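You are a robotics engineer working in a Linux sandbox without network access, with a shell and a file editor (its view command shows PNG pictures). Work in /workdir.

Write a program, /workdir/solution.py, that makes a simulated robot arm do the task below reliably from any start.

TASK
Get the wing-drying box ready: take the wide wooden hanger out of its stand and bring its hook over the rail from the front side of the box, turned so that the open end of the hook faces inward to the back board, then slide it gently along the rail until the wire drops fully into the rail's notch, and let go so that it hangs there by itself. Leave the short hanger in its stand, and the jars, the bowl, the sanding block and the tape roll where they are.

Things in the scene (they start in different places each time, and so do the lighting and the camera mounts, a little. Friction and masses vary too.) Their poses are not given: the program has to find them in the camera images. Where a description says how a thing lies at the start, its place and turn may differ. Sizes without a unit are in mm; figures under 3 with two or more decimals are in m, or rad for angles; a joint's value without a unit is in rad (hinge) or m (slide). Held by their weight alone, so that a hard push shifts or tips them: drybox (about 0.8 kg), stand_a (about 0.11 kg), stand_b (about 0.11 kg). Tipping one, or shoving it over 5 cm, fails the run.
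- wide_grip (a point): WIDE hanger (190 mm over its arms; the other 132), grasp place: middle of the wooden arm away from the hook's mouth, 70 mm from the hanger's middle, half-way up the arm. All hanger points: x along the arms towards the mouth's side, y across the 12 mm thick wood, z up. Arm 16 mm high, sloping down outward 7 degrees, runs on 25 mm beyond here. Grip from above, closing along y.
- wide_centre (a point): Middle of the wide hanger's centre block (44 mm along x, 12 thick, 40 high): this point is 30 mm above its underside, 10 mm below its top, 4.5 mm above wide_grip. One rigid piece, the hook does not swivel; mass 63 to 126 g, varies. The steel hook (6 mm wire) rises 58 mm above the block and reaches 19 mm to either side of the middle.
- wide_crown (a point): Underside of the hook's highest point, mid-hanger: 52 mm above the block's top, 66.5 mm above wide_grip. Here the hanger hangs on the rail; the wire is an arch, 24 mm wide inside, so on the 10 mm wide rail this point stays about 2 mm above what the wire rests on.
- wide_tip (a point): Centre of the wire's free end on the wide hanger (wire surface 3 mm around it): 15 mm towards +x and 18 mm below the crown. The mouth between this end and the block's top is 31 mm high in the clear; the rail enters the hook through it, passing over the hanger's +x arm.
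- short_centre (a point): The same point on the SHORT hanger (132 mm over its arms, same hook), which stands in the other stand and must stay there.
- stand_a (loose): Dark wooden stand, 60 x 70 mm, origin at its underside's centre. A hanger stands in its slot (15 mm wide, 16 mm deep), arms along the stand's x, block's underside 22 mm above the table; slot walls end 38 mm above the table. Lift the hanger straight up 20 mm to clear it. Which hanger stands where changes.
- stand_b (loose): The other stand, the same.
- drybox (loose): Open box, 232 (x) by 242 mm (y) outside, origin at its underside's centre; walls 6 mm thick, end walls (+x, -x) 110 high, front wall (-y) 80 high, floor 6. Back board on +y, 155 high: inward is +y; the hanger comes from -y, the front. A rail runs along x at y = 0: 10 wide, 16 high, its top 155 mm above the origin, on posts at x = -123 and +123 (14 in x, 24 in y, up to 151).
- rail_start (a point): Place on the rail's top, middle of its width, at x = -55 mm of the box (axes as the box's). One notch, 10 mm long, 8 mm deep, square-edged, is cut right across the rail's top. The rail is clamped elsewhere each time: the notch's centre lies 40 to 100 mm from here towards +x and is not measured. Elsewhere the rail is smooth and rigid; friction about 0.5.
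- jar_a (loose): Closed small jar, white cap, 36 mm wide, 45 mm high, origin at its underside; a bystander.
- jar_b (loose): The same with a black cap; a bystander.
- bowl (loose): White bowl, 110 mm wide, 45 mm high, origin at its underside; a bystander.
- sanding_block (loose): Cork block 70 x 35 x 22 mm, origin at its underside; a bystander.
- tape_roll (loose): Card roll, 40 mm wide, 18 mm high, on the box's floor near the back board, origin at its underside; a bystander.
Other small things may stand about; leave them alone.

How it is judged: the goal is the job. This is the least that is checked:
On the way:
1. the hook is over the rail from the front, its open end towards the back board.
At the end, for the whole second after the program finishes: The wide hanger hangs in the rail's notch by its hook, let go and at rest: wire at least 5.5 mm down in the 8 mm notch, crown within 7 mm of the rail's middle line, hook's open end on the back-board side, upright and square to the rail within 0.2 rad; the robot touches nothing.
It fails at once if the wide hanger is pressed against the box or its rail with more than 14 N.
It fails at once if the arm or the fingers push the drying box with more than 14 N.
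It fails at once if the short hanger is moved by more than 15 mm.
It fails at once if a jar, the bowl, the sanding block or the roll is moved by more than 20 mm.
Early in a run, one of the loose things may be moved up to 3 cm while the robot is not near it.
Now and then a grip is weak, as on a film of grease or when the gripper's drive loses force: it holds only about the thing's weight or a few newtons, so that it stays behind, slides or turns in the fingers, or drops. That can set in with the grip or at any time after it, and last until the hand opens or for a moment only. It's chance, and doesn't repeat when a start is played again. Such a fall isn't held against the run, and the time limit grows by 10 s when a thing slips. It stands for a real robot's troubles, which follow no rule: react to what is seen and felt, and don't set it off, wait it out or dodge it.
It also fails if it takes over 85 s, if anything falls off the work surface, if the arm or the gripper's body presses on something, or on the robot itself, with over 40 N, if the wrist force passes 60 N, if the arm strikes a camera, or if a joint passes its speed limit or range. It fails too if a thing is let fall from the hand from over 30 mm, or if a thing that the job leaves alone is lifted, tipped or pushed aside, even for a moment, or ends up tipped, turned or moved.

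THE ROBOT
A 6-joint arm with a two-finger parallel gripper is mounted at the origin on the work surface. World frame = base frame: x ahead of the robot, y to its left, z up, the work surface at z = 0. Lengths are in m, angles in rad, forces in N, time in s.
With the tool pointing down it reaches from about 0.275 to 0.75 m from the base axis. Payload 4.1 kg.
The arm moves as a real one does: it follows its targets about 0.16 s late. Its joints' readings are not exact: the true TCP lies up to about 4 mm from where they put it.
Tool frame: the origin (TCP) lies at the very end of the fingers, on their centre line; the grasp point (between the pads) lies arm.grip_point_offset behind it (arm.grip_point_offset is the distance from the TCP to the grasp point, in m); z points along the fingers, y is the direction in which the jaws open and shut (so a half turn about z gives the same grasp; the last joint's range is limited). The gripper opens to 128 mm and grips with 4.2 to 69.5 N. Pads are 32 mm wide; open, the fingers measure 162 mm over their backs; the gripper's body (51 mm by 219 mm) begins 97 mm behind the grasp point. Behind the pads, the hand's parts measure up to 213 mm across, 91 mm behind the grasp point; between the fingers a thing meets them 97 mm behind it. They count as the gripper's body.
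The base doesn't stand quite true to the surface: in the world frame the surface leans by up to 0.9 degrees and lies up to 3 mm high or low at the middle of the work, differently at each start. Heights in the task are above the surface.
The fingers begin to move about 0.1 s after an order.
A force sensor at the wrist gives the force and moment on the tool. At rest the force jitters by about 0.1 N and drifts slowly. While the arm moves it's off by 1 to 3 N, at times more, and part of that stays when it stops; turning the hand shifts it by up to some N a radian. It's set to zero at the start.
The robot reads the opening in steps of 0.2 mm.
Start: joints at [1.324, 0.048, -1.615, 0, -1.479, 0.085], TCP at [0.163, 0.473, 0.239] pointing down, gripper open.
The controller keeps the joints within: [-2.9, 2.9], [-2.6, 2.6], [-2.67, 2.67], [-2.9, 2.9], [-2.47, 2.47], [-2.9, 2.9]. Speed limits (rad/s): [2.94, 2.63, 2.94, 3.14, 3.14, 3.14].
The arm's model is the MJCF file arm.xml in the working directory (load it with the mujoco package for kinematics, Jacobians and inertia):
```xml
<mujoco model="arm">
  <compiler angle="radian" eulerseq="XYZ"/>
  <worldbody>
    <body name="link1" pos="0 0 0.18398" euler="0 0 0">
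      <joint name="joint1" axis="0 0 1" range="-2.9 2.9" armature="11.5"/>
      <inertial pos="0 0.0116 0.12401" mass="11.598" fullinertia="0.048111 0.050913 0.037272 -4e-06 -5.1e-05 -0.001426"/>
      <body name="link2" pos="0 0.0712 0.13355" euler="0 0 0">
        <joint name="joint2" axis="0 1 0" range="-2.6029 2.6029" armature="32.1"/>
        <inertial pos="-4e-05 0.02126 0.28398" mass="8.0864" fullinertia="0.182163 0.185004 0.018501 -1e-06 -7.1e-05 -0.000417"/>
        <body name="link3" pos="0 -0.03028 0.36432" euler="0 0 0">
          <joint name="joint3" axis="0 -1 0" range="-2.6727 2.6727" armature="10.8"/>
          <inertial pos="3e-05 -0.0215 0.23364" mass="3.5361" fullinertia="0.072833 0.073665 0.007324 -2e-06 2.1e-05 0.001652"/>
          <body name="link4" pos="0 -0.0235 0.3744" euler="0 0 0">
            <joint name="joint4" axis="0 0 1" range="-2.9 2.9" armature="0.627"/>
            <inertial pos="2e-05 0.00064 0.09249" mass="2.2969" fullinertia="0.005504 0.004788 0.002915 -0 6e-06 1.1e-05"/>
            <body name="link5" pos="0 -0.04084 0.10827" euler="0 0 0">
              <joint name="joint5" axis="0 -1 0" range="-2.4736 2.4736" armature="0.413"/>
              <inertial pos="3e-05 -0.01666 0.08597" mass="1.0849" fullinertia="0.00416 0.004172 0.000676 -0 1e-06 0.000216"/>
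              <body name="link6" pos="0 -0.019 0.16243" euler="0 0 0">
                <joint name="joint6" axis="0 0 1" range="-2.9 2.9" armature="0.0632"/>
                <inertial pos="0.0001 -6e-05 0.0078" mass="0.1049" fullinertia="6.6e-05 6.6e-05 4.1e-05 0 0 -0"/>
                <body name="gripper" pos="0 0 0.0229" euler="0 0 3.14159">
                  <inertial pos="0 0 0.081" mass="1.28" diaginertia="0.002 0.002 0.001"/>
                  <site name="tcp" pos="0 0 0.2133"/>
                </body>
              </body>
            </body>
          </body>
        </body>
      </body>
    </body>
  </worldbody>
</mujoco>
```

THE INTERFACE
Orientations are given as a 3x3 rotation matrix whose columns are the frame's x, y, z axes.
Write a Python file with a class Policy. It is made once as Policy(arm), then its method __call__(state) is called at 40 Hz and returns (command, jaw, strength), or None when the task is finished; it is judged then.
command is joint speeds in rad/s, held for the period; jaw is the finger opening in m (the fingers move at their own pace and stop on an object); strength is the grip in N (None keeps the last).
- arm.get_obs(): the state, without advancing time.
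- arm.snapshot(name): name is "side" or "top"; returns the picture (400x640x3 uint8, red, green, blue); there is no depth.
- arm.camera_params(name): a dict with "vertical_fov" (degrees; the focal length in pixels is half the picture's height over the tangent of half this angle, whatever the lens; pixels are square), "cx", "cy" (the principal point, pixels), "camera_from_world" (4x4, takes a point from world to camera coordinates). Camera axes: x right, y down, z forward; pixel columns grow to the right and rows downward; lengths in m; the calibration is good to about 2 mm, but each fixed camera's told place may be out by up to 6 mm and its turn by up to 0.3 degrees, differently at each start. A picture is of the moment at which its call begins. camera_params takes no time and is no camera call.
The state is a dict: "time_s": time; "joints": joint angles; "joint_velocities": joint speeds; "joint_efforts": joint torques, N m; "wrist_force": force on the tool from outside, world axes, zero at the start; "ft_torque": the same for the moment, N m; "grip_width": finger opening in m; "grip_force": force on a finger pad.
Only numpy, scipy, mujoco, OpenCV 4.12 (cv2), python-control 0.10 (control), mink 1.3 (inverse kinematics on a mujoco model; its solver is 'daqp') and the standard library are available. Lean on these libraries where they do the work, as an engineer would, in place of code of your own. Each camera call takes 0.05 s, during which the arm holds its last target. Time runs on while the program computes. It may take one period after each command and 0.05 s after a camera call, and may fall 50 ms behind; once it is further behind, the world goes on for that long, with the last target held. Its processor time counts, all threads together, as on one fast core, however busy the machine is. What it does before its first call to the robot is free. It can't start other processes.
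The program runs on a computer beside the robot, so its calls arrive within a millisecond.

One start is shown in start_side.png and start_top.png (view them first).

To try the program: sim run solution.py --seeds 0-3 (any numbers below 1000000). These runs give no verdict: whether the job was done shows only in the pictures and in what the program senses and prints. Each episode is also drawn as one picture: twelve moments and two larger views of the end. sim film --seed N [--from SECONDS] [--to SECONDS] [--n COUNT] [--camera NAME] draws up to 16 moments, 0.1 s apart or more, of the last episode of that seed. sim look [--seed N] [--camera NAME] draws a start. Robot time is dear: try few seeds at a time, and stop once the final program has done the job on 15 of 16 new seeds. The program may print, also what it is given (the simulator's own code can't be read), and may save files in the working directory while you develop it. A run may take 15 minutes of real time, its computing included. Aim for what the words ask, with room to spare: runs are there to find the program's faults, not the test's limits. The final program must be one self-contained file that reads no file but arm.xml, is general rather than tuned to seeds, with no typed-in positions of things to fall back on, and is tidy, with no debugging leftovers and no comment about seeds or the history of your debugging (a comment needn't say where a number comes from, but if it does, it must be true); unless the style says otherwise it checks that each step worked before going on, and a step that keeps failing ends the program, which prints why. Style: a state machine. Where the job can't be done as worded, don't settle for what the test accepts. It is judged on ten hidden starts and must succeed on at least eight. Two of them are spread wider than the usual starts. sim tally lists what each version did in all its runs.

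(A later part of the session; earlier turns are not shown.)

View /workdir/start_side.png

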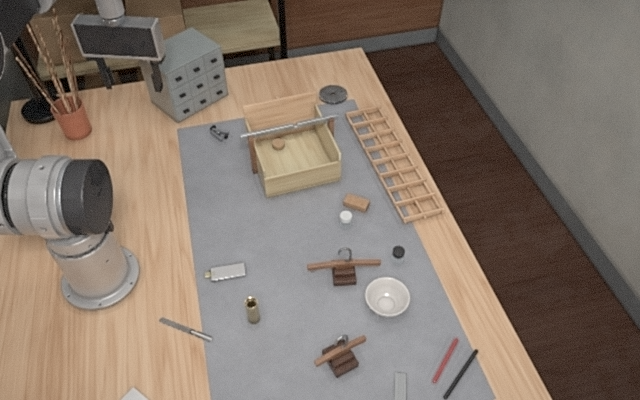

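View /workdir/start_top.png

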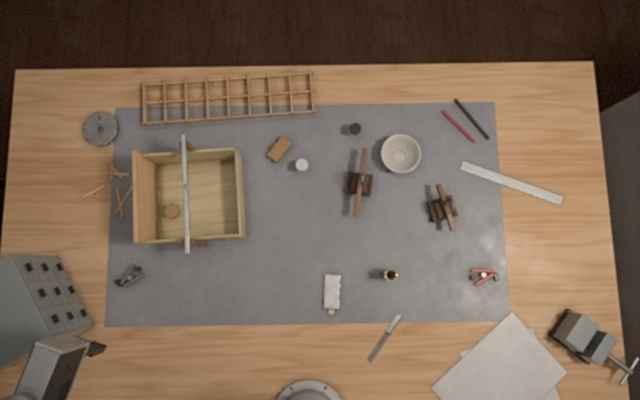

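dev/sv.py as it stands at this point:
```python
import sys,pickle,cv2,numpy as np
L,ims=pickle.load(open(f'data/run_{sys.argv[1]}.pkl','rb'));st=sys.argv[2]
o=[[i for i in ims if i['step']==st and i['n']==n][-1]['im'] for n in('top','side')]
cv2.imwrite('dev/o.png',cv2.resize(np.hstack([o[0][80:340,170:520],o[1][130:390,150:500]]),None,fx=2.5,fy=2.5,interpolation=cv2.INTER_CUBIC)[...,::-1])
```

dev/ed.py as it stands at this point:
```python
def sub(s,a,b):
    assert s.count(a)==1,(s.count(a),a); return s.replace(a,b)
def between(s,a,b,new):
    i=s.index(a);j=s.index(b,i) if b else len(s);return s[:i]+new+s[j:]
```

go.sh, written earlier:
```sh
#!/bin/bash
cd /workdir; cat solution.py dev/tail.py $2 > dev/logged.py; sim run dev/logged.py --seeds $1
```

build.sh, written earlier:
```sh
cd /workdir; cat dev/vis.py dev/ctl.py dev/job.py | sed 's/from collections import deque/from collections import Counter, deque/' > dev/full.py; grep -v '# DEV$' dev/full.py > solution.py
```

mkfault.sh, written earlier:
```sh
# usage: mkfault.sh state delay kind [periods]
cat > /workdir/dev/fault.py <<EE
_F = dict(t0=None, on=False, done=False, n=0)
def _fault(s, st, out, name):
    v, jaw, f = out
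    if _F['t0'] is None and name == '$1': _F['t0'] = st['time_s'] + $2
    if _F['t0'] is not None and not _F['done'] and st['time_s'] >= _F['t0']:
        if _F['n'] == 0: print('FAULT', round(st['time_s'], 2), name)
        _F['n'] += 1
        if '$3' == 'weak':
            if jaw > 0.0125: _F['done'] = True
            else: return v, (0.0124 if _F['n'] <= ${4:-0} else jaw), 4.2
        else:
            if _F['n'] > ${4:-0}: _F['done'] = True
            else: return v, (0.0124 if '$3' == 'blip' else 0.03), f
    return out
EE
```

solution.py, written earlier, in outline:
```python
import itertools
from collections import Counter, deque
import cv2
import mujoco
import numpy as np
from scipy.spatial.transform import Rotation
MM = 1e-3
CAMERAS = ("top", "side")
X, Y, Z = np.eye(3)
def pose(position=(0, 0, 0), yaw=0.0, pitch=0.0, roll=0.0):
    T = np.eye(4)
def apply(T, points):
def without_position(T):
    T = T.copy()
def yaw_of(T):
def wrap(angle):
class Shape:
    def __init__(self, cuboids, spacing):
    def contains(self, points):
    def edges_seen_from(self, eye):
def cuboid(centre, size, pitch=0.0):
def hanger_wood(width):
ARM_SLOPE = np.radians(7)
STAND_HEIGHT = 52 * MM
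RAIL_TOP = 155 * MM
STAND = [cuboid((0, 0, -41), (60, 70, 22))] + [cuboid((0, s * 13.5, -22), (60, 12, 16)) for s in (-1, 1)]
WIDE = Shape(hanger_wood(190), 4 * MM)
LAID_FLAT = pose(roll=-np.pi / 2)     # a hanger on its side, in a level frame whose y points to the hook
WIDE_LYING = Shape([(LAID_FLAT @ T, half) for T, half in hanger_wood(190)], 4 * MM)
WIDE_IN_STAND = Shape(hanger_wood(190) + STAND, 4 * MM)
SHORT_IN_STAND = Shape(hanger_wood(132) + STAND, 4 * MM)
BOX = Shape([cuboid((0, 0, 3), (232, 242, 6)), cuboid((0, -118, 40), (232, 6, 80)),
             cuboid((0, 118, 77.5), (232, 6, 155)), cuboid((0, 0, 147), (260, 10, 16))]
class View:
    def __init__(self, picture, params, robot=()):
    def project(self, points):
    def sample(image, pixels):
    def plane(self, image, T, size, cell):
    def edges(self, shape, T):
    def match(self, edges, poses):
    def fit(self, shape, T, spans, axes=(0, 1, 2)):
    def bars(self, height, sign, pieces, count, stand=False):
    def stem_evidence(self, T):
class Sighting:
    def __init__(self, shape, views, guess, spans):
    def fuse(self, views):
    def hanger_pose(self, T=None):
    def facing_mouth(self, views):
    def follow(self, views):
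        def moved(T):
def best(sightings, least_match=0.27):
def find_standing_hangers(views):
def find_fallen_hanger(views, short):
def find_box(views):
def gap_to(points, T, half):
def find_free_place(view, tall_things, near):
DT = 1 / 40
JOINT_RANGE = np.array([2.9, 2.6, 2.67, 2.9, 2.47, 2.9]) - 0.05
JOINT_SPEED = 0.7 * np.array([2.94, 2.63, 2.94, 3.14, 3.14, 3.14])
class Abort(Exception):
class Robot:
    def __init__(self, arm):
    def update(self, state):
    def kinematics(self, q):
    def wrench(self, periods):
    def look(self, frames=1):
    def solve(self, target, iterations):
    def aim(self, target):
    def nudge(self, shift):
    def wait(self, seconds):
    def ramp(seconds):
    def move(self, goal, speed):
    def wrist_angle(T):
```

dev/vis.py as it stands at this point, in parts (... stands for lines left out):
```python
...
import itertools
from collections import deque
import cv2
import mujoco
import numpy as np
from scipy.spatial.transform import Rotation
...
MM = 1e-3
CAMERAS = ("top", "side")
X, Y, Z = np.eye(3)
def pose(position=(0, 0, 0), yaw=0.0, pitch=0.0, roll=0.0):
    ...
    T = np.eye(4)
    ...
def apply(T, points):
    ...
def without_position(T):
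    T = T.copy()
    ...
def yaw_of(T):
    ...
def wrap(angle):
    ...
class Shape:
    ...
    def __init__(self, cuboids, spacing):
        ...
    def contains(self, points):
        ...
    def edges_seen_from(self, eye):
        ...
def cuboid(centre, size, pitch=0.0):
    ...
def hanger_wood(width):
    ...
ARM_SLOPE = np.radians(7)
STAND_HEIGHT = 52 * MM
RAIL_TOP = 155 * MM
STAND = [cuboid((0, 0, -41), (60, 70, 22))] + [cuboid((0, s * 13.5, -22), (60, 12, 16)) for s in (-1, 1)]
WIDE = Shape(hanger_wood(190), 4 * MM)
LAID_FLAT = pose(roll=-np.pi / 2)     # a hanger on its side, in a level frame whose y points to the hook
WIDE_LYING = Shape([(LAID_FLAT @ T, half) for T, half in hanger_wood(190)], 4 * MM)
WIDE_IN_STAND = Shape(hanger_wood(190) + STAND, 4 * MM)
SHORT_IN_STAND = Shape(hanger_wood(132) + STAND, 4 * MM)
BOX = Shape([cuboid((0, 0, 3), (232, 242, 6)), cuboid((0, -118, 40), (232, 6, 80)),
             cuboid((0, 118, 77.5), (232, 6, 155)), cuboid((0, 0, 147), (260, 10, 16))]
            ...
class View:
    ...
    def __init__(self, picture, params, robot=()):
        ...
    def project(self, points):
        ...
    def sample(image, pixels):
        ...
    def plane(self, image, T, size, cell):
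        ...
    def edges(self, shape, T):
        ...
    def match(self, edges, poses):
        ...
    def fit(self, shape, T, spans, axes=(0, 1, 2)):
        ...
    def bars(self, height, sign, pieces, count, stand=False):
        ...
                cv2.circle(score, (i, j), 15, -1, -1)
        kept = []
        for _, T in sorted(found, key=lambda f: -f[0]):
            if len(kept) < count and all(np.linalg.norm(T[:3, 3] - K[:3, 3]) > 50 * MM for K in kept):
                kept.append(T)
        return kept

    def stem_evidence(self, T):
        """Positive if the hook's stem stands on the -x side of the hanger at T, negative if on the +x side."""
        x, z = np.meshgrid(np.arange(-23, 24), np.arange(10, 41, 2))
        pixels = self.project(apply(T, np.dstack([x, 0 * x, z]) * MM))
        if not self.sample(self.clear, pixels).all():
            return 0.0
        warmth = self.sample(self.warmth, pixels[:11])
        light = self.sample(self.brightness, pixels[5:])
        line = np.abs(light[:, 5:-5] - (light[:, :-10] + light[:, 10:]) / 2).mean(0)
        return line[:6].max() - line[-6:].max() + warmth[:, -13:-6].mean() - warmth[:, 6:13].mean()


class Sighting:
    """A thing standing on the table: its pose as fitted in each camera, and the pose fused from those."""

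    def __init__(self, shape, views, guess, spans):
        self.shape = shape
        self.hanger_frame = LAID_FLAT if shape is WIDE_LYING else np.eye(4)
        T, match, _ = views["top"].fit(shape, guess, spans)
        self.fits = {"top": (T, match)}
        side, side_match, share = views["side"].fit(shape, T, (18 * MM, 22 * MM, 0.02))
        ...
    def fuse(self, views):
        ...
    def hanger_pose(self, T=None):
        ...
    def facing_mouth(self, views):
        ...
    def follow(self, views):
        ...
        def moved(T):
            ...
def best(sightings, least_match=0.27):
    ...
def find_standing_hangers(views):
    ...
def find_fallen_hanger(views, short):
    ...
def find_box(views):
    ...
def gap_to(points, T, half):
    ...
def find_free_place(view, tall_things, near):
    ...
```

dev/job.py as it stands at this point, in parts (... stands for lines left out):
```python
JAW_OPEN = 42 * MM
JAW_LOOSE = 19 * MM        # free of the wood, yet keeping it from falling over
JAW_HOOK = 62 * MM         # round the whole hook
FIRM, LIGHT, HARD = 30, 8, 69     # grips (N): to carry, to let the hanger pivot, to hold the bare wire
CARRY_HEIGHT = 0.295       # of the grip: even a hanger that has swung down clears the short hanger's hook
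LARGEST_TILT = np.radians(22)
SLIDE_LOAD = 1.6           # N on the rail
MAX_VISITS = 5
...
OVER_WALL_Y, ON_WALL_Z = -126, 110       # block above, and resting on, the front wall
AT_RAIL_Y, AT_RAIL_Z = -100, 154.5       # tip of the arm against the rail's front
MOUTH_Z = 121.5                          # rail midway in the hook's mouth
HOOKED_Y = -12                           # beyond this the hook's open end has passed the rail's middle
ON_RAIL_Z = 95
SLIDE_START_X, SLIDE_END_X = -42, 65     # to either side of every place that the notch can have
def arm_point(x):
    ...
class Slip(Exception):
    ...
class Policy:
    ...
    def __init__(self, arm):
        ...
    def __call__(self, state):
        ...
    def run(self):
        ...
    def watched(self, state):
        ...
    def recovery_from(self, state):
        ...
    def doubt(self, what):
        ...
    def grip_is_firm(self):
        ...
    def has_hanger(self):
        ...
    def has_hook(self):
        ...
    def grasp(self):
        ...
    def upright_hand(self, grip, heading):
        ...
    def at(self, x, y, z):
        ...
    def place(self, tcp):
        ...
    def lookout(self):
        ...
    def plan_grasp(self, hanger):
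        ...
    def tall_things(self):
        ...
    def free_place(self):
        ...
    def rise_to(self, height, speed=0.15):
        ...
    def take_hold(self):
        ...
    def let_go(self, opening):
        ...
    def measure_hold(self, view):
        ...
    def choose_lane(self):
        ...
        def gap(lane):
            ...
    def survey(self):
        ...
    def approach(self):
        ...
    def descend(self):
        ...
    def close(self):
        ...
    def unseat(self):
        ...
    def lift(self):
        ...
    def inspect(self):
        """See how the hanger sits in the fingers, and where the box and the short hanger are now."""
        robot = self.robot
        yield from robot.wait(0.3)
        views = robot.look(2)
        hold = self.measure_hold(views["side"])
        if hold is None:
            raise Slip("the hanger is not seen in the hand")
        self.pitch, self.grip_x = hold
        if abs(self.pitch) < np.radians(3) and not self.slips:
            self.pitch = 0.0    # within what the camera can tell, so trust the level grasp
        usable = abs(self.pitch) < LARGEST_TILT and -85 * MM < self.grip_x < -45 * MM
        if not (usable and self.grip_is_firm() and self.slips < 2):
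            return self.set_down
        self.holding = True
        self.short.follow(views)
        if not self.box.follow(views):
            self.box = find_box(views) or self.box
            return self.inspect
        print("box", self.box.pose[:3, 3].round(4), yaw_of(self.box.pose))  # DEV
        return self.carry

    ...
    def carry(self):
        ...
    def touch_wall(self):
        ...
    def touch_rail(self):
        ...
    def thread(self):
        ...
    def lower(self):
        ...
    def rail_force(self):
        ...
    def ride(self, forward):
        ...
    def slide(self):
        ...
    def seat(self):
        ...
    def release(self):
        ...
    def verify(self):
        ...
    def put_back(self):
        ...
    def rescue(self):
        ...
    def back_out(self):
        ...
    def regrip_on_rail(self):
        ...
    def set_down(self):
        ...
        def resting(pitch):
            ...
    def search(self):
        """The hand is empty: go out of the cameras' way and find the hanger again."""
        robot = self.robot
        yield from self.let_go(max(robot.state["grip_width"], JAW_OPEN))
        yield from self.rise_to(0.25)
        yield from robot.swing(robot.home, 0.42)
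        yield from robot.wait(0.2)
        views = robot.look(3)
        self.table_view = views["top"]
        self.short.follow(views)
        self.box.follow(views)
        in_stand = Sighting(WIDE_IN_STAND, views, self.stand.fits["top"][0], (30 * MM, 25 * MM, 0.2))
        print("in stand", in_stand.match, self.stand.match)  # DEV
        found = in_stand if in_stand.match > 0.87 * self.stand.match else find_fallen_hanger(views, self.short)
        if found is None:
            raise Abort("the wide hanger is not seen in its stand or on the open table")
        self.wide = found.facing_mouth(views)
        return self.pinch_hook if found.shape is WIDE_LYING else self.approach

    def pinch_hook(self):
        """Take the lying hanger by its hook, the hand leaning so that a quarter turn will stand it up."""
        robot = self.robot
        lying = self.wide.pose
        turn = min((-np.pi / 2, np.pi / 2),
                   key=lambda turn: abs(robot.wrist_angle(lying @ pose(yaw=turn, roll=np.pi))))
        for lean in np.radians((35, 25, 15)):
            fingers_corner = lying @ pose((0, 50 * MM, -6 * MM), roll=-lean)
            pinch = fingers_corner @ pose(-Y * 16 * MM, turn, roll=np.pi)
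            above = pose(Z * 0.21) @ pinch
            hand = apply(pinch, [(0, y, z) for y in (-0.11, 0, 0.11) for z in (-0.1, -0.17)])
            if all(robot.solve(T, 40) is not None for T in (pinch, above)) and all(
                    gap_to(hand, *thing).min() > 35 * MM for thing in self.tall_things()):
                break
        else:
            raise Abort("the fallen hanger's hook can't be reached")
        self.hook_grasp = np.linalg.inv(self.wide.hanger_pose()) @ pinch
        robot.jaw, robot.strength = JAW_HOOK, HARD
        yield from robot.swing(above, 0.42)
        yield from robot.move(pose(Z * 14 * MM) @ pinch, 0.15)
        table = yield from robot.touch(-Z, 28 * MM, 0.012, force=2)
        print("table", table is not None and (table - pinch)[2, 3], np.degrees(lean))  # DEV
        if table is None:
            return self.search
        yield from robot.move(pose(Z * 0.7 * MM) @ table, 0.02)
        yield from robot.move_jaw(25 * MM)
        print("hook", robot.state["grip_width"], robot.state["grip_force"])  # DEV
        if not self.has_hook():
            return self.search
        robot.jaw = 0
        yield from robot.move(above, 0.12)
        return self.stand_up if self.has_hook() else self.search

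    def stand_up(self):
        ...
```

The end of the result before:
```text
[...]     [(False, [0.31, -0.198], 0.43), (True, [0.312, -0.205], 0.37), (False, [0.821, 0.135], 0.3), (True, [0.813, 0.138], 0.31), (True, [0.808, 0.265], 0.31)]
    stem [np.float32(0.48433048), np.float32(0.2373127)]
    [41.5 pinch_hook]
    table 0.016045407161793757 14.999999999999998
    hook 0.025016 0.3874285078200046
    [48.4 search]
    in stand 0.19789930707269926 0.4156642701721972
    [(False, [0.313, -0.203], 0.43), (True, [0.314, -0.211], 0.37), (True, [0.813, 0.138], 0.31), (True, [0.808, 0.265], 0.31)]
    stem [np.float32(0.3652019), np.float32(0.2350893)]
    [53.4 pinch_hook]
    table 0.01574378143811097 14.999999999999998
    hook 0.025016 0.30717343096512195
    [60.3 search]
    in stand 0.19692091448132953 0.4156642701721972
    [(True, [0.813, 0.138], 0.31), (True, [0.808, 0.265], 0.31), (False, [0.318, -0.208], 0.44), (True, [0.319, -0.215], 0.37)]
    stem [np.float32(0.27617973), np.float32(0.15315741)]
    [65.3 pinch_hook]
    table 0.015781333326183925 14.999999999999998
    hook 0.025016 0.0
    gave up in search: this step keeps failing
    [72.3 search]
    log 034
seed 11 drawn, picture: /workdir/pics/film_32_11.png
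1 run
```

```bash
cd /workdir; python dev/sv.py 233 search; cp dev/o.png dev/o1.png;python dev/sv.py 034 search; python -c "
import cv2,numpy as np
cv2.imwrite('dev/o.png',np.vstack([cv2.imread('dev/o1.png'),cv2.imread('dev/o.png')]))"; sim film --seed 10 --from 19.5 --to 21.94 --n 4 --camera side;  sim film --seed 11 --from 21 --to 24.6 --n 4 --camera side
```

View /workdir/dev/o.png

View /workdir/pics/film_31_10.png

```text
picture: /workdir/pics/part_0_10.png
picture: /workdir/pics/part_1_11.png
```

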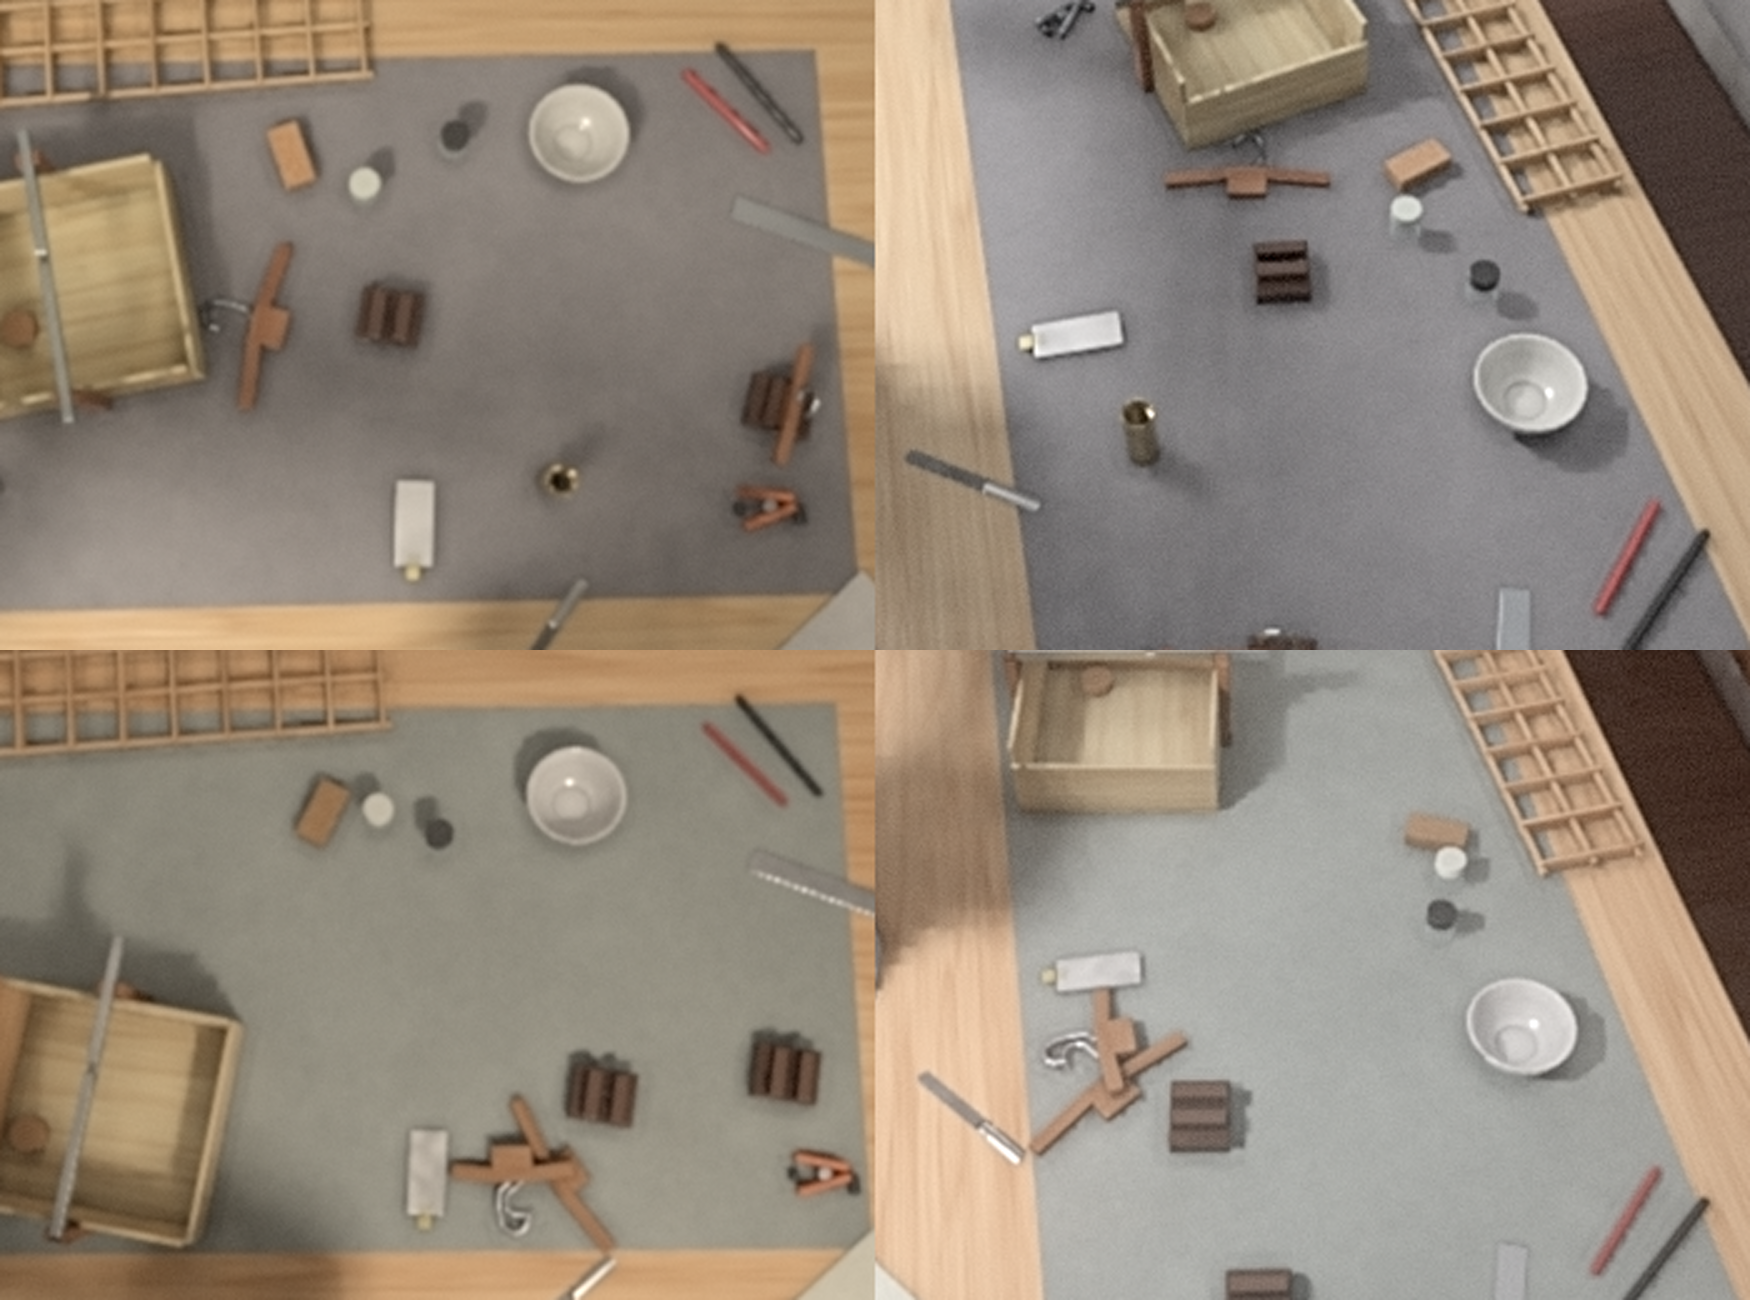

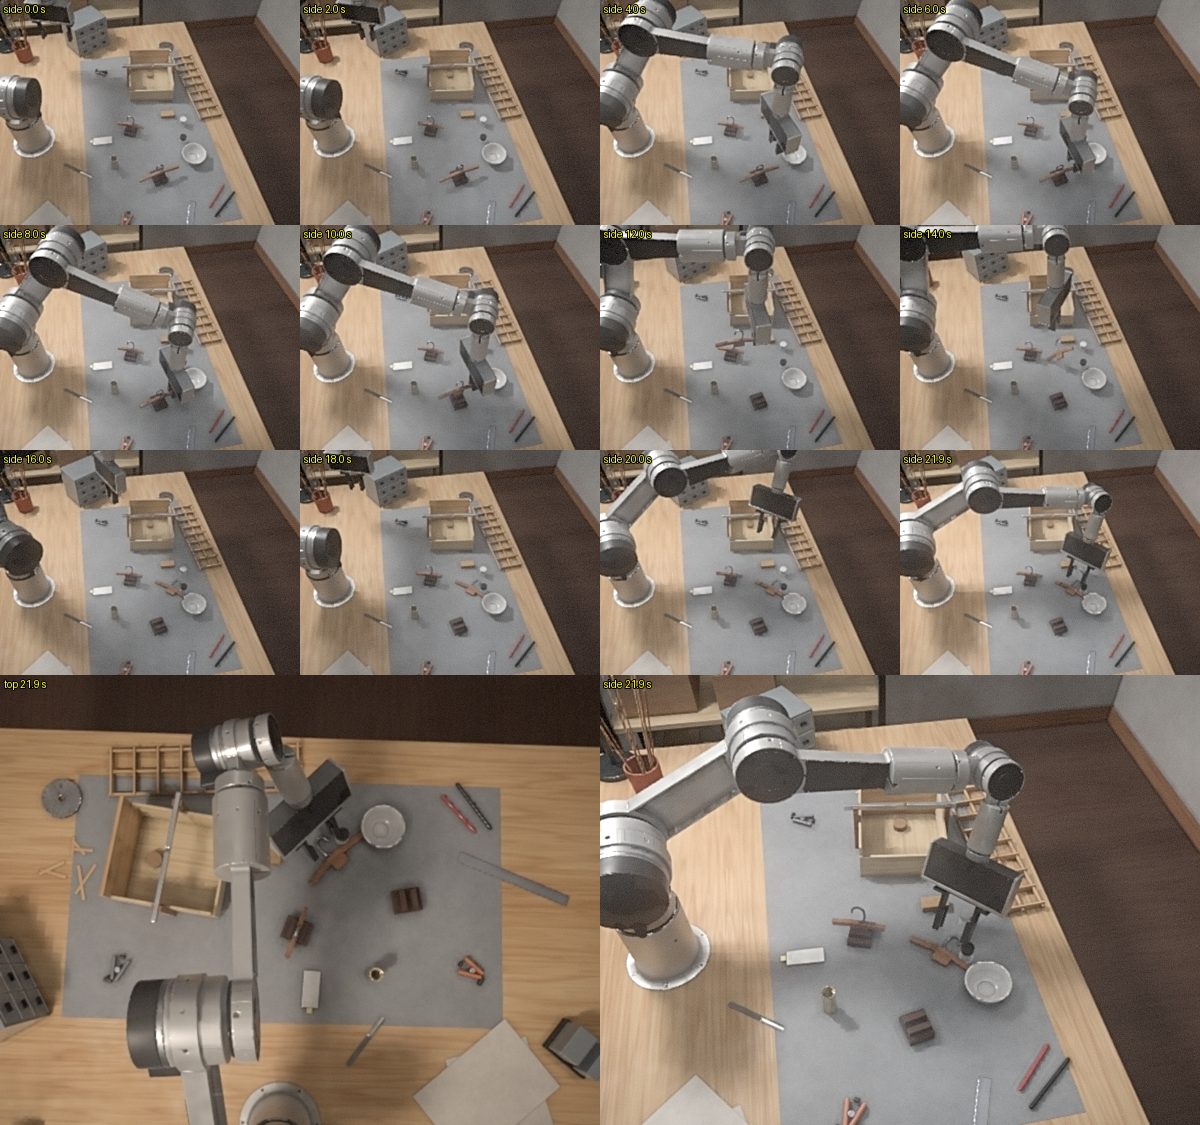

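```bash
cd /workdir; cat > dev/brief.sh <<'E'
grep -v -E '^\s+\[[0-9.]+ (survey|approach|descend|close|unseat|lift|inspect|carry|touch_wall|touch_rail|thread|lower|slide|seat|release|verify|end)\]|drawn, picture|printed:|^    (load|wide|box) ' | sed 's/np.float32//g; s/peaks (forces.*limit)://; s/\(\.[0-9][0-9][0-9]\)[0-9]*/\1/g' | awk '/^seed/{printf "\n%s\n",$0;next}{gsub(/^ +/,"");printf "%s | ",$0}'
E
dev/go.sh 12-23 > dev/out.txt; sh dev/brief.sh < dev/out.txt
```

```text

seed 12: ran (48.88 s, 1.23 s of it while the program computed)
{'wrist_N': 2.94, 'joint_speed': 0.59} | stem [(0.123), (0.199)] | hold 0.7 [-0.068 -0.     -0.016] 0.47 0.78 stem 0.21 | dz -2.500 lane -42 | dy -1.813 | on rail [-41.267   0.355  94.473] | far side [44.325  0.796 90.915 ] | the wire is 7.8 mm down in the notch | verify [0.003 0.004 0.    ] -0.009 0.434 1.0 | the hanger hangs in the notch | log 551 | 
seed 13: ran (47.85 s, 1.15 s of it while the program computed)
{'wrist_N': 4.59, 'joint_speed': 0.6} | stem [(0.294), (0.050)] | hold -2.1 [-0.066 -0.     -0.008] 0.54 0.74 stem 0.46 | dz 1.218 lane -42 | dy -9.014 | on rail [-41.261   0.344  95.985] | far side [43.449  2.295  90.579] | the wire is 8.1 mm down in the notch | verify [0.000 0.000 0.    ] -0.017 0.381 1.0 | the hanger hangs in the notch | log 925 | 
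seed 14: ran (45.37 s, 1.44 s of it while the program computed)
{'wrist_N': 3.01, 'joint_speed': 0.59} | stem [(0.204), (0.305)] | hold -0.6 [-0.068  0.     -0.009 ] 0.44 0.76 stem 0.06 | dz -0.232 lane -42 | dy -3.620 | on rail [-4.184e+01  1.205e-02  9.446e+01] | far side [19.247  0.752 90.303] | the wire is 8.0 mm down in the notch | verify [-0.000  0.000  0.    ] -0.006 0.306 1.0 | the hanger hangs in the notch | log 677 | 
seed 15: ran (46.78 s, 1.25 s of it while the program computed)
{'wrist_N': 4.44, 'joint_speed': 0.59} | stem [(0.131), (0.274)] | hold -0.2 [-0.067 -0.     -0.010] 0.46 0.68 stem 0.21 | dz 1.643 lane 72 | dy -6.391 | on rail [-41.369   0.325  96.993] | far side [16.654  1.373 92.175] | the wire is 7.9 mm down in the notch | verify [ 0.007 -0.001  0.    ] -0.014 0.321 1.0 | the hanger hangs in the notch | log 546 | 
seed 16: ran (43.58 s, 1.21 s of it while the program computed)
{'wrist_N': 3.01, 'joint_speed': 0.6} | stem [(0.177), (0.274)] | hold -0.8 [-0.072  0.     -0.002] 0.49 0.68 stem 0.14 | dz -1.984 lane -42 | dy 3.861 | on rail [-41.342   0.351  94.919] | far side [-8.640  0.971 90.354] | the wire is 8.1 mm down in the notch | verify [-0.000  0.001  0.    ] -0.003 0.341 1.0 | the hanger hangs in the notch | log 195 | 
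seed 17: ran (46.6 s, 1.23 s of it while the program computed)
{'wrist_N': 4.75, 'joint_speed': 0.59} | stem [(0.132), (-0.049)] | hold -1.6 [-0.067 -0.     -0.008] 0.5 0.74 stem 0.48 | dz 4.206 lane -42 | dy -5.467 | on rail [-41.270   0.332  97.208] | far side [35.829  1.408 92.328 ] | the wire is 7.9 mm down in the notch | verify [0.     0.005 0.    ] 0.0 0.322 1.0 | the hanger hangs in the notch | log 403 | 
seed 18: ran (44.9 s, 1.15 s of it while the program computed)
{'wrist_N': 3.95, 'joint_speed': 0.59} | stem [(0.070), (0.136)] | hold -2.1 [-0.076  -0.     -0.009] 0.39 0.51 stem 0.0 | dz -0.902 lane -42 | dy -8.374 | on rail [-41.355   0.474   96.169] | far side [13.637  1.174 91.461] | the wire is 7.7 mm down in the notch | verify [-0.000  0.003   0.    ] -0.003 0.428 1.0 | the hanger hangs in the notch | log 091 | 
seed 19: ran (43.1 s, 1.2 s of it while the program computed)
{'wrist_N': 4.91, 'joint_speed': 0.59} | stem [(0.125), (-0.001)] | hold -0.4 [-0.066 -0.     -0.010] 0.46 0.73 stem 0.15 | dz 1.890 lane -42 | dy -10.917 | on rail [-41.396   0.533  96.570] | far side [ 5.013  0.913 92.118] | the wire is 7.8 mm down in the notch | verify [ 0.000 -0.000  0.    ] -0.021 0.285 1.0 | the hanger hangs in the notch | log 030 | 
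seed 20: ran (46.84 s, 1.17 s of it while the program computed)
{'wrist_N': 4.07, 'joint_speed': 0.6} | stem [(0.117), (0.168)] | hold -0.5 [-0.069  0.     -0.000] 0.47 0.74 stem 0.21 | dz -1.313 lane -42 | dy -0.909 | on rail [-41.212   0.162  94.165] | far side [24.681  0.631 90.139] | the wire is 7.9 mm down in the notch | verify [-0.001  0.002  0.    ] -0.004 0.379 1.0 | the hanger hangs in the notch | log 732 | 
seed 21: ran (48.27 s, 1.12 s of it while the program computed)
{'wrist_N': 3.62, 'joint_speed': 0.59} | stem [(0.045), (0.261)] | hold -0.8 [-0.067   0.     -0.010] 0.49 0.78 stem 0.39 | dz -3.362 lane -42 | dy -8.586 | on rail [-4.186e+01  7.166e-02  9.480e+01] | far side [43.674  2.017 89.277] | the wire is 8.2 mm down in the notch | verify [0.001 0.000 0.    ] -0.017 0.329 1.0 | the hanger hangs in the notch | log 918 | 
seed 22: ran (43.18 s, 1.18 s of it while the program computed)
{'wrist_N': 4.04, 'joint_speed': 0.6} | stem [(0.129), (0.260)] | hold -0.8 [-0.068  0.     -0.005] 0.47 0.77 stem 0.23 | dz -2.760 lane -42 | dy -0.517 | on rail [-4.183e+01  5.501e-02  9.531e+01] | far side [-7.281  0.850 90.642] | the wire is 8.1 mm down in the notch | verify [-0.000  0.003  0.    ] -0.027 0.361 1.0 | the hanger hangs in the notch | log 423 | 
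seed 23: ran (47.76 s, 1.13 s of it while the program computed)
{'wrist_N': 3.38, 'joint_speed': 0.59} | stem [(0.235), (0.224)] | hold -0.2 [-0.067 -0.     -0.002] 0.52 0.78 stem 0.37 | dz -1.473 lane -42 | dy 3.624 | on rail [-4.191e+01  7.753e-02  9.459e+01] | far side [36.230  1.254 90.583] | the wire is 7.9 mm down in the notch | verify [0.000 0.000 0.    ] -0.013 0.232 1.0 | the hanger hangs in the notch | log 569 | 12 run |
```

```bash
cd /workdir; cat > dev/t7.py <<'E'
import sys,pickle,glob
sys.path.insert(0,'.')
from solution import *
D=[]
for f in sorted(glob.glob('data/cap*.pkl')):
    d=pickle.load(open(f,'rb'));D.append((f[5:-4],{n:(np.mean(d[n][:3],0),d[n+'_p']) for n in CAMERAS}))
for t in '551 925 677 546 195 403 091 030 732 918 423 569'.split():
    L,ims=pickle.load(open(f'data/run_{t}.pkl','rb'))
    D.append((t,{n:(np.mean([i['im'] for i in ims if i['step']=='survey' and i['n']==n],0),[i['p'] for i in ims if i['n']==n][0]) for n in CAMERAS}))
S=[];O=[]
for t,d in D:
    V={n:View(*d[n]) for n in CAMERAS};w,s=find_standing_hangers(V)
    for k,h in(('W',w),('S',s)):
        S.append((t+k,d,{n:T@pose(yaw=np.pi*(T[0,0]>0)) for n,(T,_) in h.fits.items()}))
    if t in('403','030','925'):
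        for n in CAMERAS:
            c=V[n].project(w.fits[n][0][:3,3]);O.append(cv2.resize(cv2.getRectSubPix(d[n][0].astype('uint8'),(60,60),tuple(c)),None,fx=5,fy=5,interpolation=cv2.INTER_CUBIC))
pickle.dump(S,open('data/mouth.pkl','wb'));cv2.imwrite('dev/o.png',np.hstack(O)[...,::-1])
E
OMP_NUM_THREADS=1 python dev/t7.py
```

View /workdir/dev/o.png

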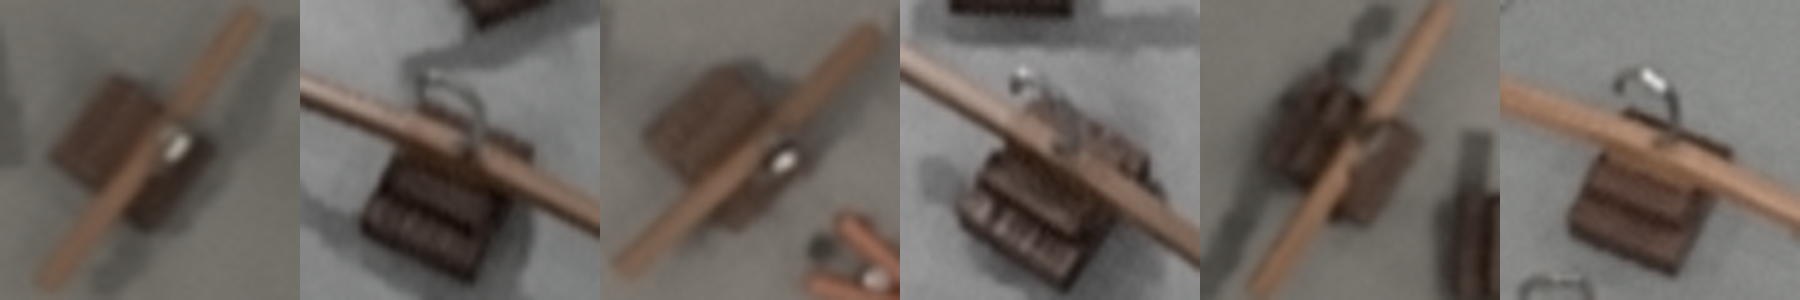

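```bash
cd /workdir; cat > dev/t8.py <<'E'
import sys,pickle
sys.path.insert(0,'.')
from solution import *
np.set_printoptions(precision=2,suppress=True,linewidth=200)
S=pickle.load(open('data/mouth.pkl','rb'));F={}
for t,d,fits in S:
    f={}
    for n,T in fits.items():
        v=View(*d[n]);x,z=np.meshgrid(np.arange(-23,24),np.arange(4,43,2));px=v.project(apply(T,np.dstack([x,0*x,z])*MM))
        w,b=v.sample(v.warmth,px),v.sample(v.brightness,px)
        def box(a,x0,x1,z0,z1):return a[(z>=z0)&(z<=z1)&(x>=x0)&(x<=x1)].mean()
        for x0,x1,z0,z1 in((11,17,10,30),(6,12,6,14),(6,12,10,16),(7,15,8,20),(10,16,14,22)):
            f[n,'w',x0,z0,z1]=box(w,x0,x1,z0,z1)-box(w,-x1,-x0,z0,z1)
            if x0==6:f[n,'b',x0,z0,z1]=box(b,x0,x1,z0,z1)-box(b,-x1,-x0,z0,z1)
        r=b[:,5:-5]-(b[:,:-10]+b[:,10:])/2
        l,rr=b[:,5:-5]-b[:,:-10],b[:,5:-5]-b[:,10:];r2=np.minimum(abs(l),abs(rr))*(l*rr>0)
        for nm,l in(('line',abs(r[8:-1]).mean(0)),('ridge',r2[8:-1].mean(0)),('ridge2',r2[5:-2].mean(0)),('rmed',np.median(r2[5:-2],0))):
            f[n,nm]=l[:6].max()-l[-6:].max()
    if len(fits)==2:
        for k in f:F.setdefault(k,[]).append(f[k])
F={k:np.array(v) for k,v in F.items()}
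for k,v in F.items():print(k,len(v),f'{v.mean():.3f} {v.std():.3f} {v.min():.3f} d={v.mean()/v.std():.2f}')
def both(*k):return F[('top',)+k]+F[('side',)+k]
for nm,v in dict(old=both('w',11,10,30)+both('line'),a=both('w',7,8,20)+both('ridge2'),b=both('w',7,8,20)+2*F['side','ridge2'],c=both('w',6,6,14)+both('ridge2'),d=both('w',6,10,16)+both('ridge2'),e=both('w',7,8,20)+1.5*both('rmed'),f=both('w',11,10,30)+both('ridge2'),g=both('w',7,8,20)+.5*both('b',6,6,14)+both('ridge2')).items():print(nm,f'{v.mean():.3f} {v.std():.3f} d={v.mean()/v.std():.2f}',np.sort(v)[:5])
E
python dev/t8.py
```

```text
('top', 'w', 11, 10, 30) 56 0.085 0.065 -0.056 d=1.29
('top', 'w', 6, 6, 14) 56 0.064 0.072 -0.160 d=0.88
('top', 'b', 6, 6, 14) 56 0.207 0.191 -0.170 d=1.08
('top', 'w', 6, 10, 16) 56 0.070 0.074 -0.149 d=0.95
('top', 'b', 6, 10, 16) 56 0.198 0.195 -0.192 d=1.01
('top', 'w', 7, 8, 20) 56 0.075 0.070 -0.118 d=1.07
('top', 'w', 10, 14, 22) 56 0.083 0.069 -0.083 d=1.21
('top', 'line') 56 0.046 0.062 -0.079 d=0.74
('top', 'ridge') 56 0.029 0.047 -0.072 d=0.61
('top', 'ridge2') 56 0.031 0.045 -0.036 d=0.69
('top', 'rmed') 56 0.032 0.052 -0.075 d=0.62
('side', 'w', 11, 10, 30) 56 0.089 0.064 -0.028 d=1.38
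('side', 'w', 6, 6, 14) 56 0.063 0.056 -0.035 d=1.14
('side', 'b', 6, 6, 14) 56 0.267 0.160 -0.227 d=1.66
('side', 'w', 6, 10, 16) 56 0.084 0.058 -0.020 d=1.43
('side', 'b', 6, 10, 16) 56 0.237 0.172 -0.278 d=1.38
('side', 'w', 7, 8, 20) 56 0.086 0.055 -0.007 d=1.56
('side', 'w', 10, 14, 22) 56 0.100 0.058 -0.009 d=1.71
('side', 'line') 56 0.166 0.111 -0.038 d=1.50
('side', 'ridge') 56 0.149 0.097 -0.064 d=1.54
('side', 'ridge2') 56 0.124 0.083 -0.037 d=1.49
('side', 'rmed') 56 0.130 0.106 -0.020 d=1.22
old 0.385 0.113 d=3.42 [0.08 0.12 0.2  0.21 0.21]
a 0.316 0.110 d=2.87 [0.07 0.07 0.08 0.15 0.15]
b 0.409 0.170 d=2.41 [0.1  0.14 0.16 0.18 0.18]
c 0.282 0.121 d=2.33 [0.01 0.04 0.06 0.07 0.1 ]
d 0.309 0.124 d=2.49 [0.02 0.05 0.06 0.09 0.14]
e 0.403 0.172 d=2.34 [-0.07  0.09  0.1   0.1   0.22]
f 0.329 0.092 d=3.57 [0.07 0.15 0.16 0.21 0.21]
g 0.553 0.092 d=6.01 [0.31 0.32 0.45 0.45 0.46]
```

```bash
cd /workdir; python - <<'E'
import sys;sys.path.insert(0,'dev')
from ed import *
v=open('dev/vis.py').read()
v=between(v,'    def stem_evidence','\n\nclass Sighting','''    def stem_evidence(self, T):
        """Positive if the hook's stem stands on the -x side of the hanger at T, negative if on the +x side.

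        The steel shows as a thin line, and its foot as a cooler or darker spot on the wood.
        """
        x, z = np.meshgrid(np.arange(-23, 24), np.arange(6, 39, 2))
        pixels = self.project(apply(T, np.dstack([x, 0 * x, z]) * MM))
        if not self.sample(self.clear, pixels).all():
            return 0.0
        warmth, light = self.sample(self.warmth, pixels), self.sample(self.brightness, pixels)
        left, right = light[4:, 5:-5] - light[4:, :-10], light[4:, 5:-5] - light[4:, 10:]
        line = (np.minimum(np.abs(left), np.abs(right)) * (left * right > 0)).mean(0)
        cooler = (warmth[:, ::-1] - warmth)[(abs(x + 11) <= 4) & (abs(z - 14) <= 6)].mean()
        darker = (light[:, ::-1] - light)[(abs(x + 9) <= 3) & (z <= 14)].mean()
        return line[:6].max() - line[-6:].max() + cooler + darker / 2
''')
open('dev/vis.py','w').write(v)
j=open('dev/job.py').read()
j=between(j,'        yield from robot.move(pose(Z * 14 * MM) @ pinch','        yield from robot.move(pose(Z * 0.7','''        yield from robot.move(pose(Z * 70 * MM) @ pinch, 0.15)
        blocked = yield from robot.touch(-Z, 58 * MM, 0.028, force=2)
        table = None if blocked is not None else (yield from robot.touch(-Z, 26 * MM, 0.012, force=2))
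        print("table", table is not None and (table - pinch)[2, 3], np.degrees(lean))  # DEV
        if table is None:
            yield from robot.move(above, 0.12)
            raise Abort("the fingers can't get down to the table beside the fallen hanger's hook")
''')
j=sub(j,'''        self.short.follow(views)
        self.box.follow(views)
''','''        if not (self.short.follow(views) and self.box.follow(views)):
            raise Abort("the short hanger or the box is no longer seen as it stood")
''')
open('dev/job.py','w').write(j)
E
sh dev/build.sh; cat > dev/t9.py <<'E'
import sys,pickle
sys.path.insert(0,'.')
from solution import *
e=[sum(View(*d[n]).stem_evidence(T) for n,T in f.items()) for t,d,f in pickle.load(open('data/mouth.pkl','rb'))];print(np.mean(e),np.std(e),min(e))
for t in('233','034'):
    L,ims=pickle.load(open(f'data/run_{t}.pkl','rb'))
    V={n:View(np.mean([i['im'] for i in ims if i['step']=='search' and i['n']==n][:3],0),[i['p'] for i in ims if i['n']==n][0]) for n in CAMERAS}
    class S:pose=pose((9,9,0))
    h=find_fallen_hanger(V,S).facing_mouth(V);print(h.hanger_pose()[:3,0],[V[n].stem_evidence(h.hanger_pose(T)) for n,(T,_) in h.fits.items()])
for t in '551 925 677 546 195 403 091 030 732 918 423 569'.split():
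    L,ims=pickle.load(open(f'data/run_{t}.pkl','rb'));r=[]
    G=lambda st:{n:View(np.mean([i['im'] for i in ims if i['step']==st and i['n']==n],0),[i['p'] for i in ims if i['n']==n][0]) for n in CAMERAS}
    V0,V1=G('survey'),G('verify');b=find_box(V0);w,s=find_standing_hangers(V0)
    for V in(V0,V1):r.append(V['top'].fit(WIDE,b.fits['top'][0]@pose((.015,0,.087),np.pi/2),(.01,.04,.25))[1])
    p0,s0=b.pose.copy(),s.pose.copy();b.follow(V1);s.follow(V1)
    print(t,np.round(r,2),'box moved',((b.pose-p0)[:2,3]*1e3).round(1),'short',((s.pose-s0)[:2,3]*1e3).round(1))
E
OMP_NUM_THREADS=1 python dev/t9.py
sed -i 's/else: return v, (0.0124 if _F\[.n.\] <= ${4:-0} else jaw), 4.2/else: return v, (0.0124 if _F["n"] <= ${4:-0} else jaw), 1.5/' dev/mkfault.sh
sh dev/mkfault.sh carry 0.6 weak 3; dev/go.sh 2 dev/fault.py | sh dev/brief.sh; sh dev/mkfault.sh slide 1.5 weak 3; dev/go.sh 16 dev/fault.py | sh dev/brief.sh
```

```text
0.55267555 0.09193271 0.30622998
[-9.67718615e-01  2.52033099e-01 -1.22464680e-16] [np.float32(0.079931766), np.float32(0.067101344)]
[0.97588783 0.21827264 0.        ] [np.float32(0.3813522), np.float32(0.21395817)]
551 [0.09 0.44] box moved [-0.3  0.8] short [0.  0.5]
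925 [0.06 0.39] box moved [-0.1  0.8] short [ 0.1 -0.1]
677 [0.18 0.31] box moved [2.2 1.9] short [0.1 0. ]
546 [0.1  0.32] box moved [2.2 0.2] short [-0.  -0.1]
195 [0.09 0.34] box moved [0.1 0.9] short [0.1 0.3]
403 [0.08 0.33] box moved [-0.8  1. ] short [ 0.1 -0.1]
091 [0.13 0.43] box moved [0.1 0.8] short [0.  0.1]
030 [0.15 0.29] box moved [0.2 0.6] short [0.2 0.1]
732 [0.1  0.38] box moved [0.1 1. ] short [0. 0.]
918 [0.13 0.33] box moved [0.  0.2] short [-0.2  0.1]
423 [0.2  0.36] box moved [-0.1  0.5] short [ 0.1 -0. ]
569 [0.17 0.23] box moved [-0.  1.] short [0. 0.]

seed 2: ran (57.33 s, 1.78 s of it while the program computed)
{'wrist_N': 8.5, 'joint_speed': 0.54} | stem [(0.173), (0.506)] | hold 0.8 [-0.069  0.     -0.009 ] 0.55 0.76 stem 0.47 | FAULT 12.72 carry | 12.7 s, carry: the grip has gone weak | [12.7 rescue] | hold 88.6 [-0.078 -0.      0.010] 0.66 0.49 stem 0.11 | [13.7 set_down] | hold -0.1 [-0.061 -0.     -0.007] 0.54 0.76 stem 0.52 | 28.0 s, carry: the grip has gone weak | [28.0 rescue] | hold 12.7 [-0.061 -0.     -0.003] 0.56 0.74 stem 0.46 | dz 5.675 lane -42 | dy -16.671 | on rail [-41.383   0.298  96.863] | far side [-1.794  1.011 92.389] | the wire is 7.8 mm down in the notch | verify [-0.000 -0.005  0.    ] -0.027 0.472 1.0 | the hanger hangs in the notch | log 318 | 1 run | 
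seed 16: ran (51.64 s, 1.14 s of it while the program computed)
{'wrist_N': 3.46, 'joint_speed': 0.6} | stem [(0.398), (0.369)] | hold -1.4 [-0.070  0.     -0.001] 0.49 0.68 stem 0.27 | dz -2.213 lane -42 | dy 2.343 | on rail [-41.351   0.303  95.072] | FAULT 30.32 slide | 30.3 s, slide: the grip has gone weak | [30.3 regrip_on_rail] | on rail [-41.346   0.352  92.297] | far side [-8.342  0.232 88.041 ] | the wire is 8.0 mm down in the notch | verify [-0.      0.001  0.    ] 0.0 0.343 1.0 | the hanger hangs in the notch | log 195 | 1 run |
```

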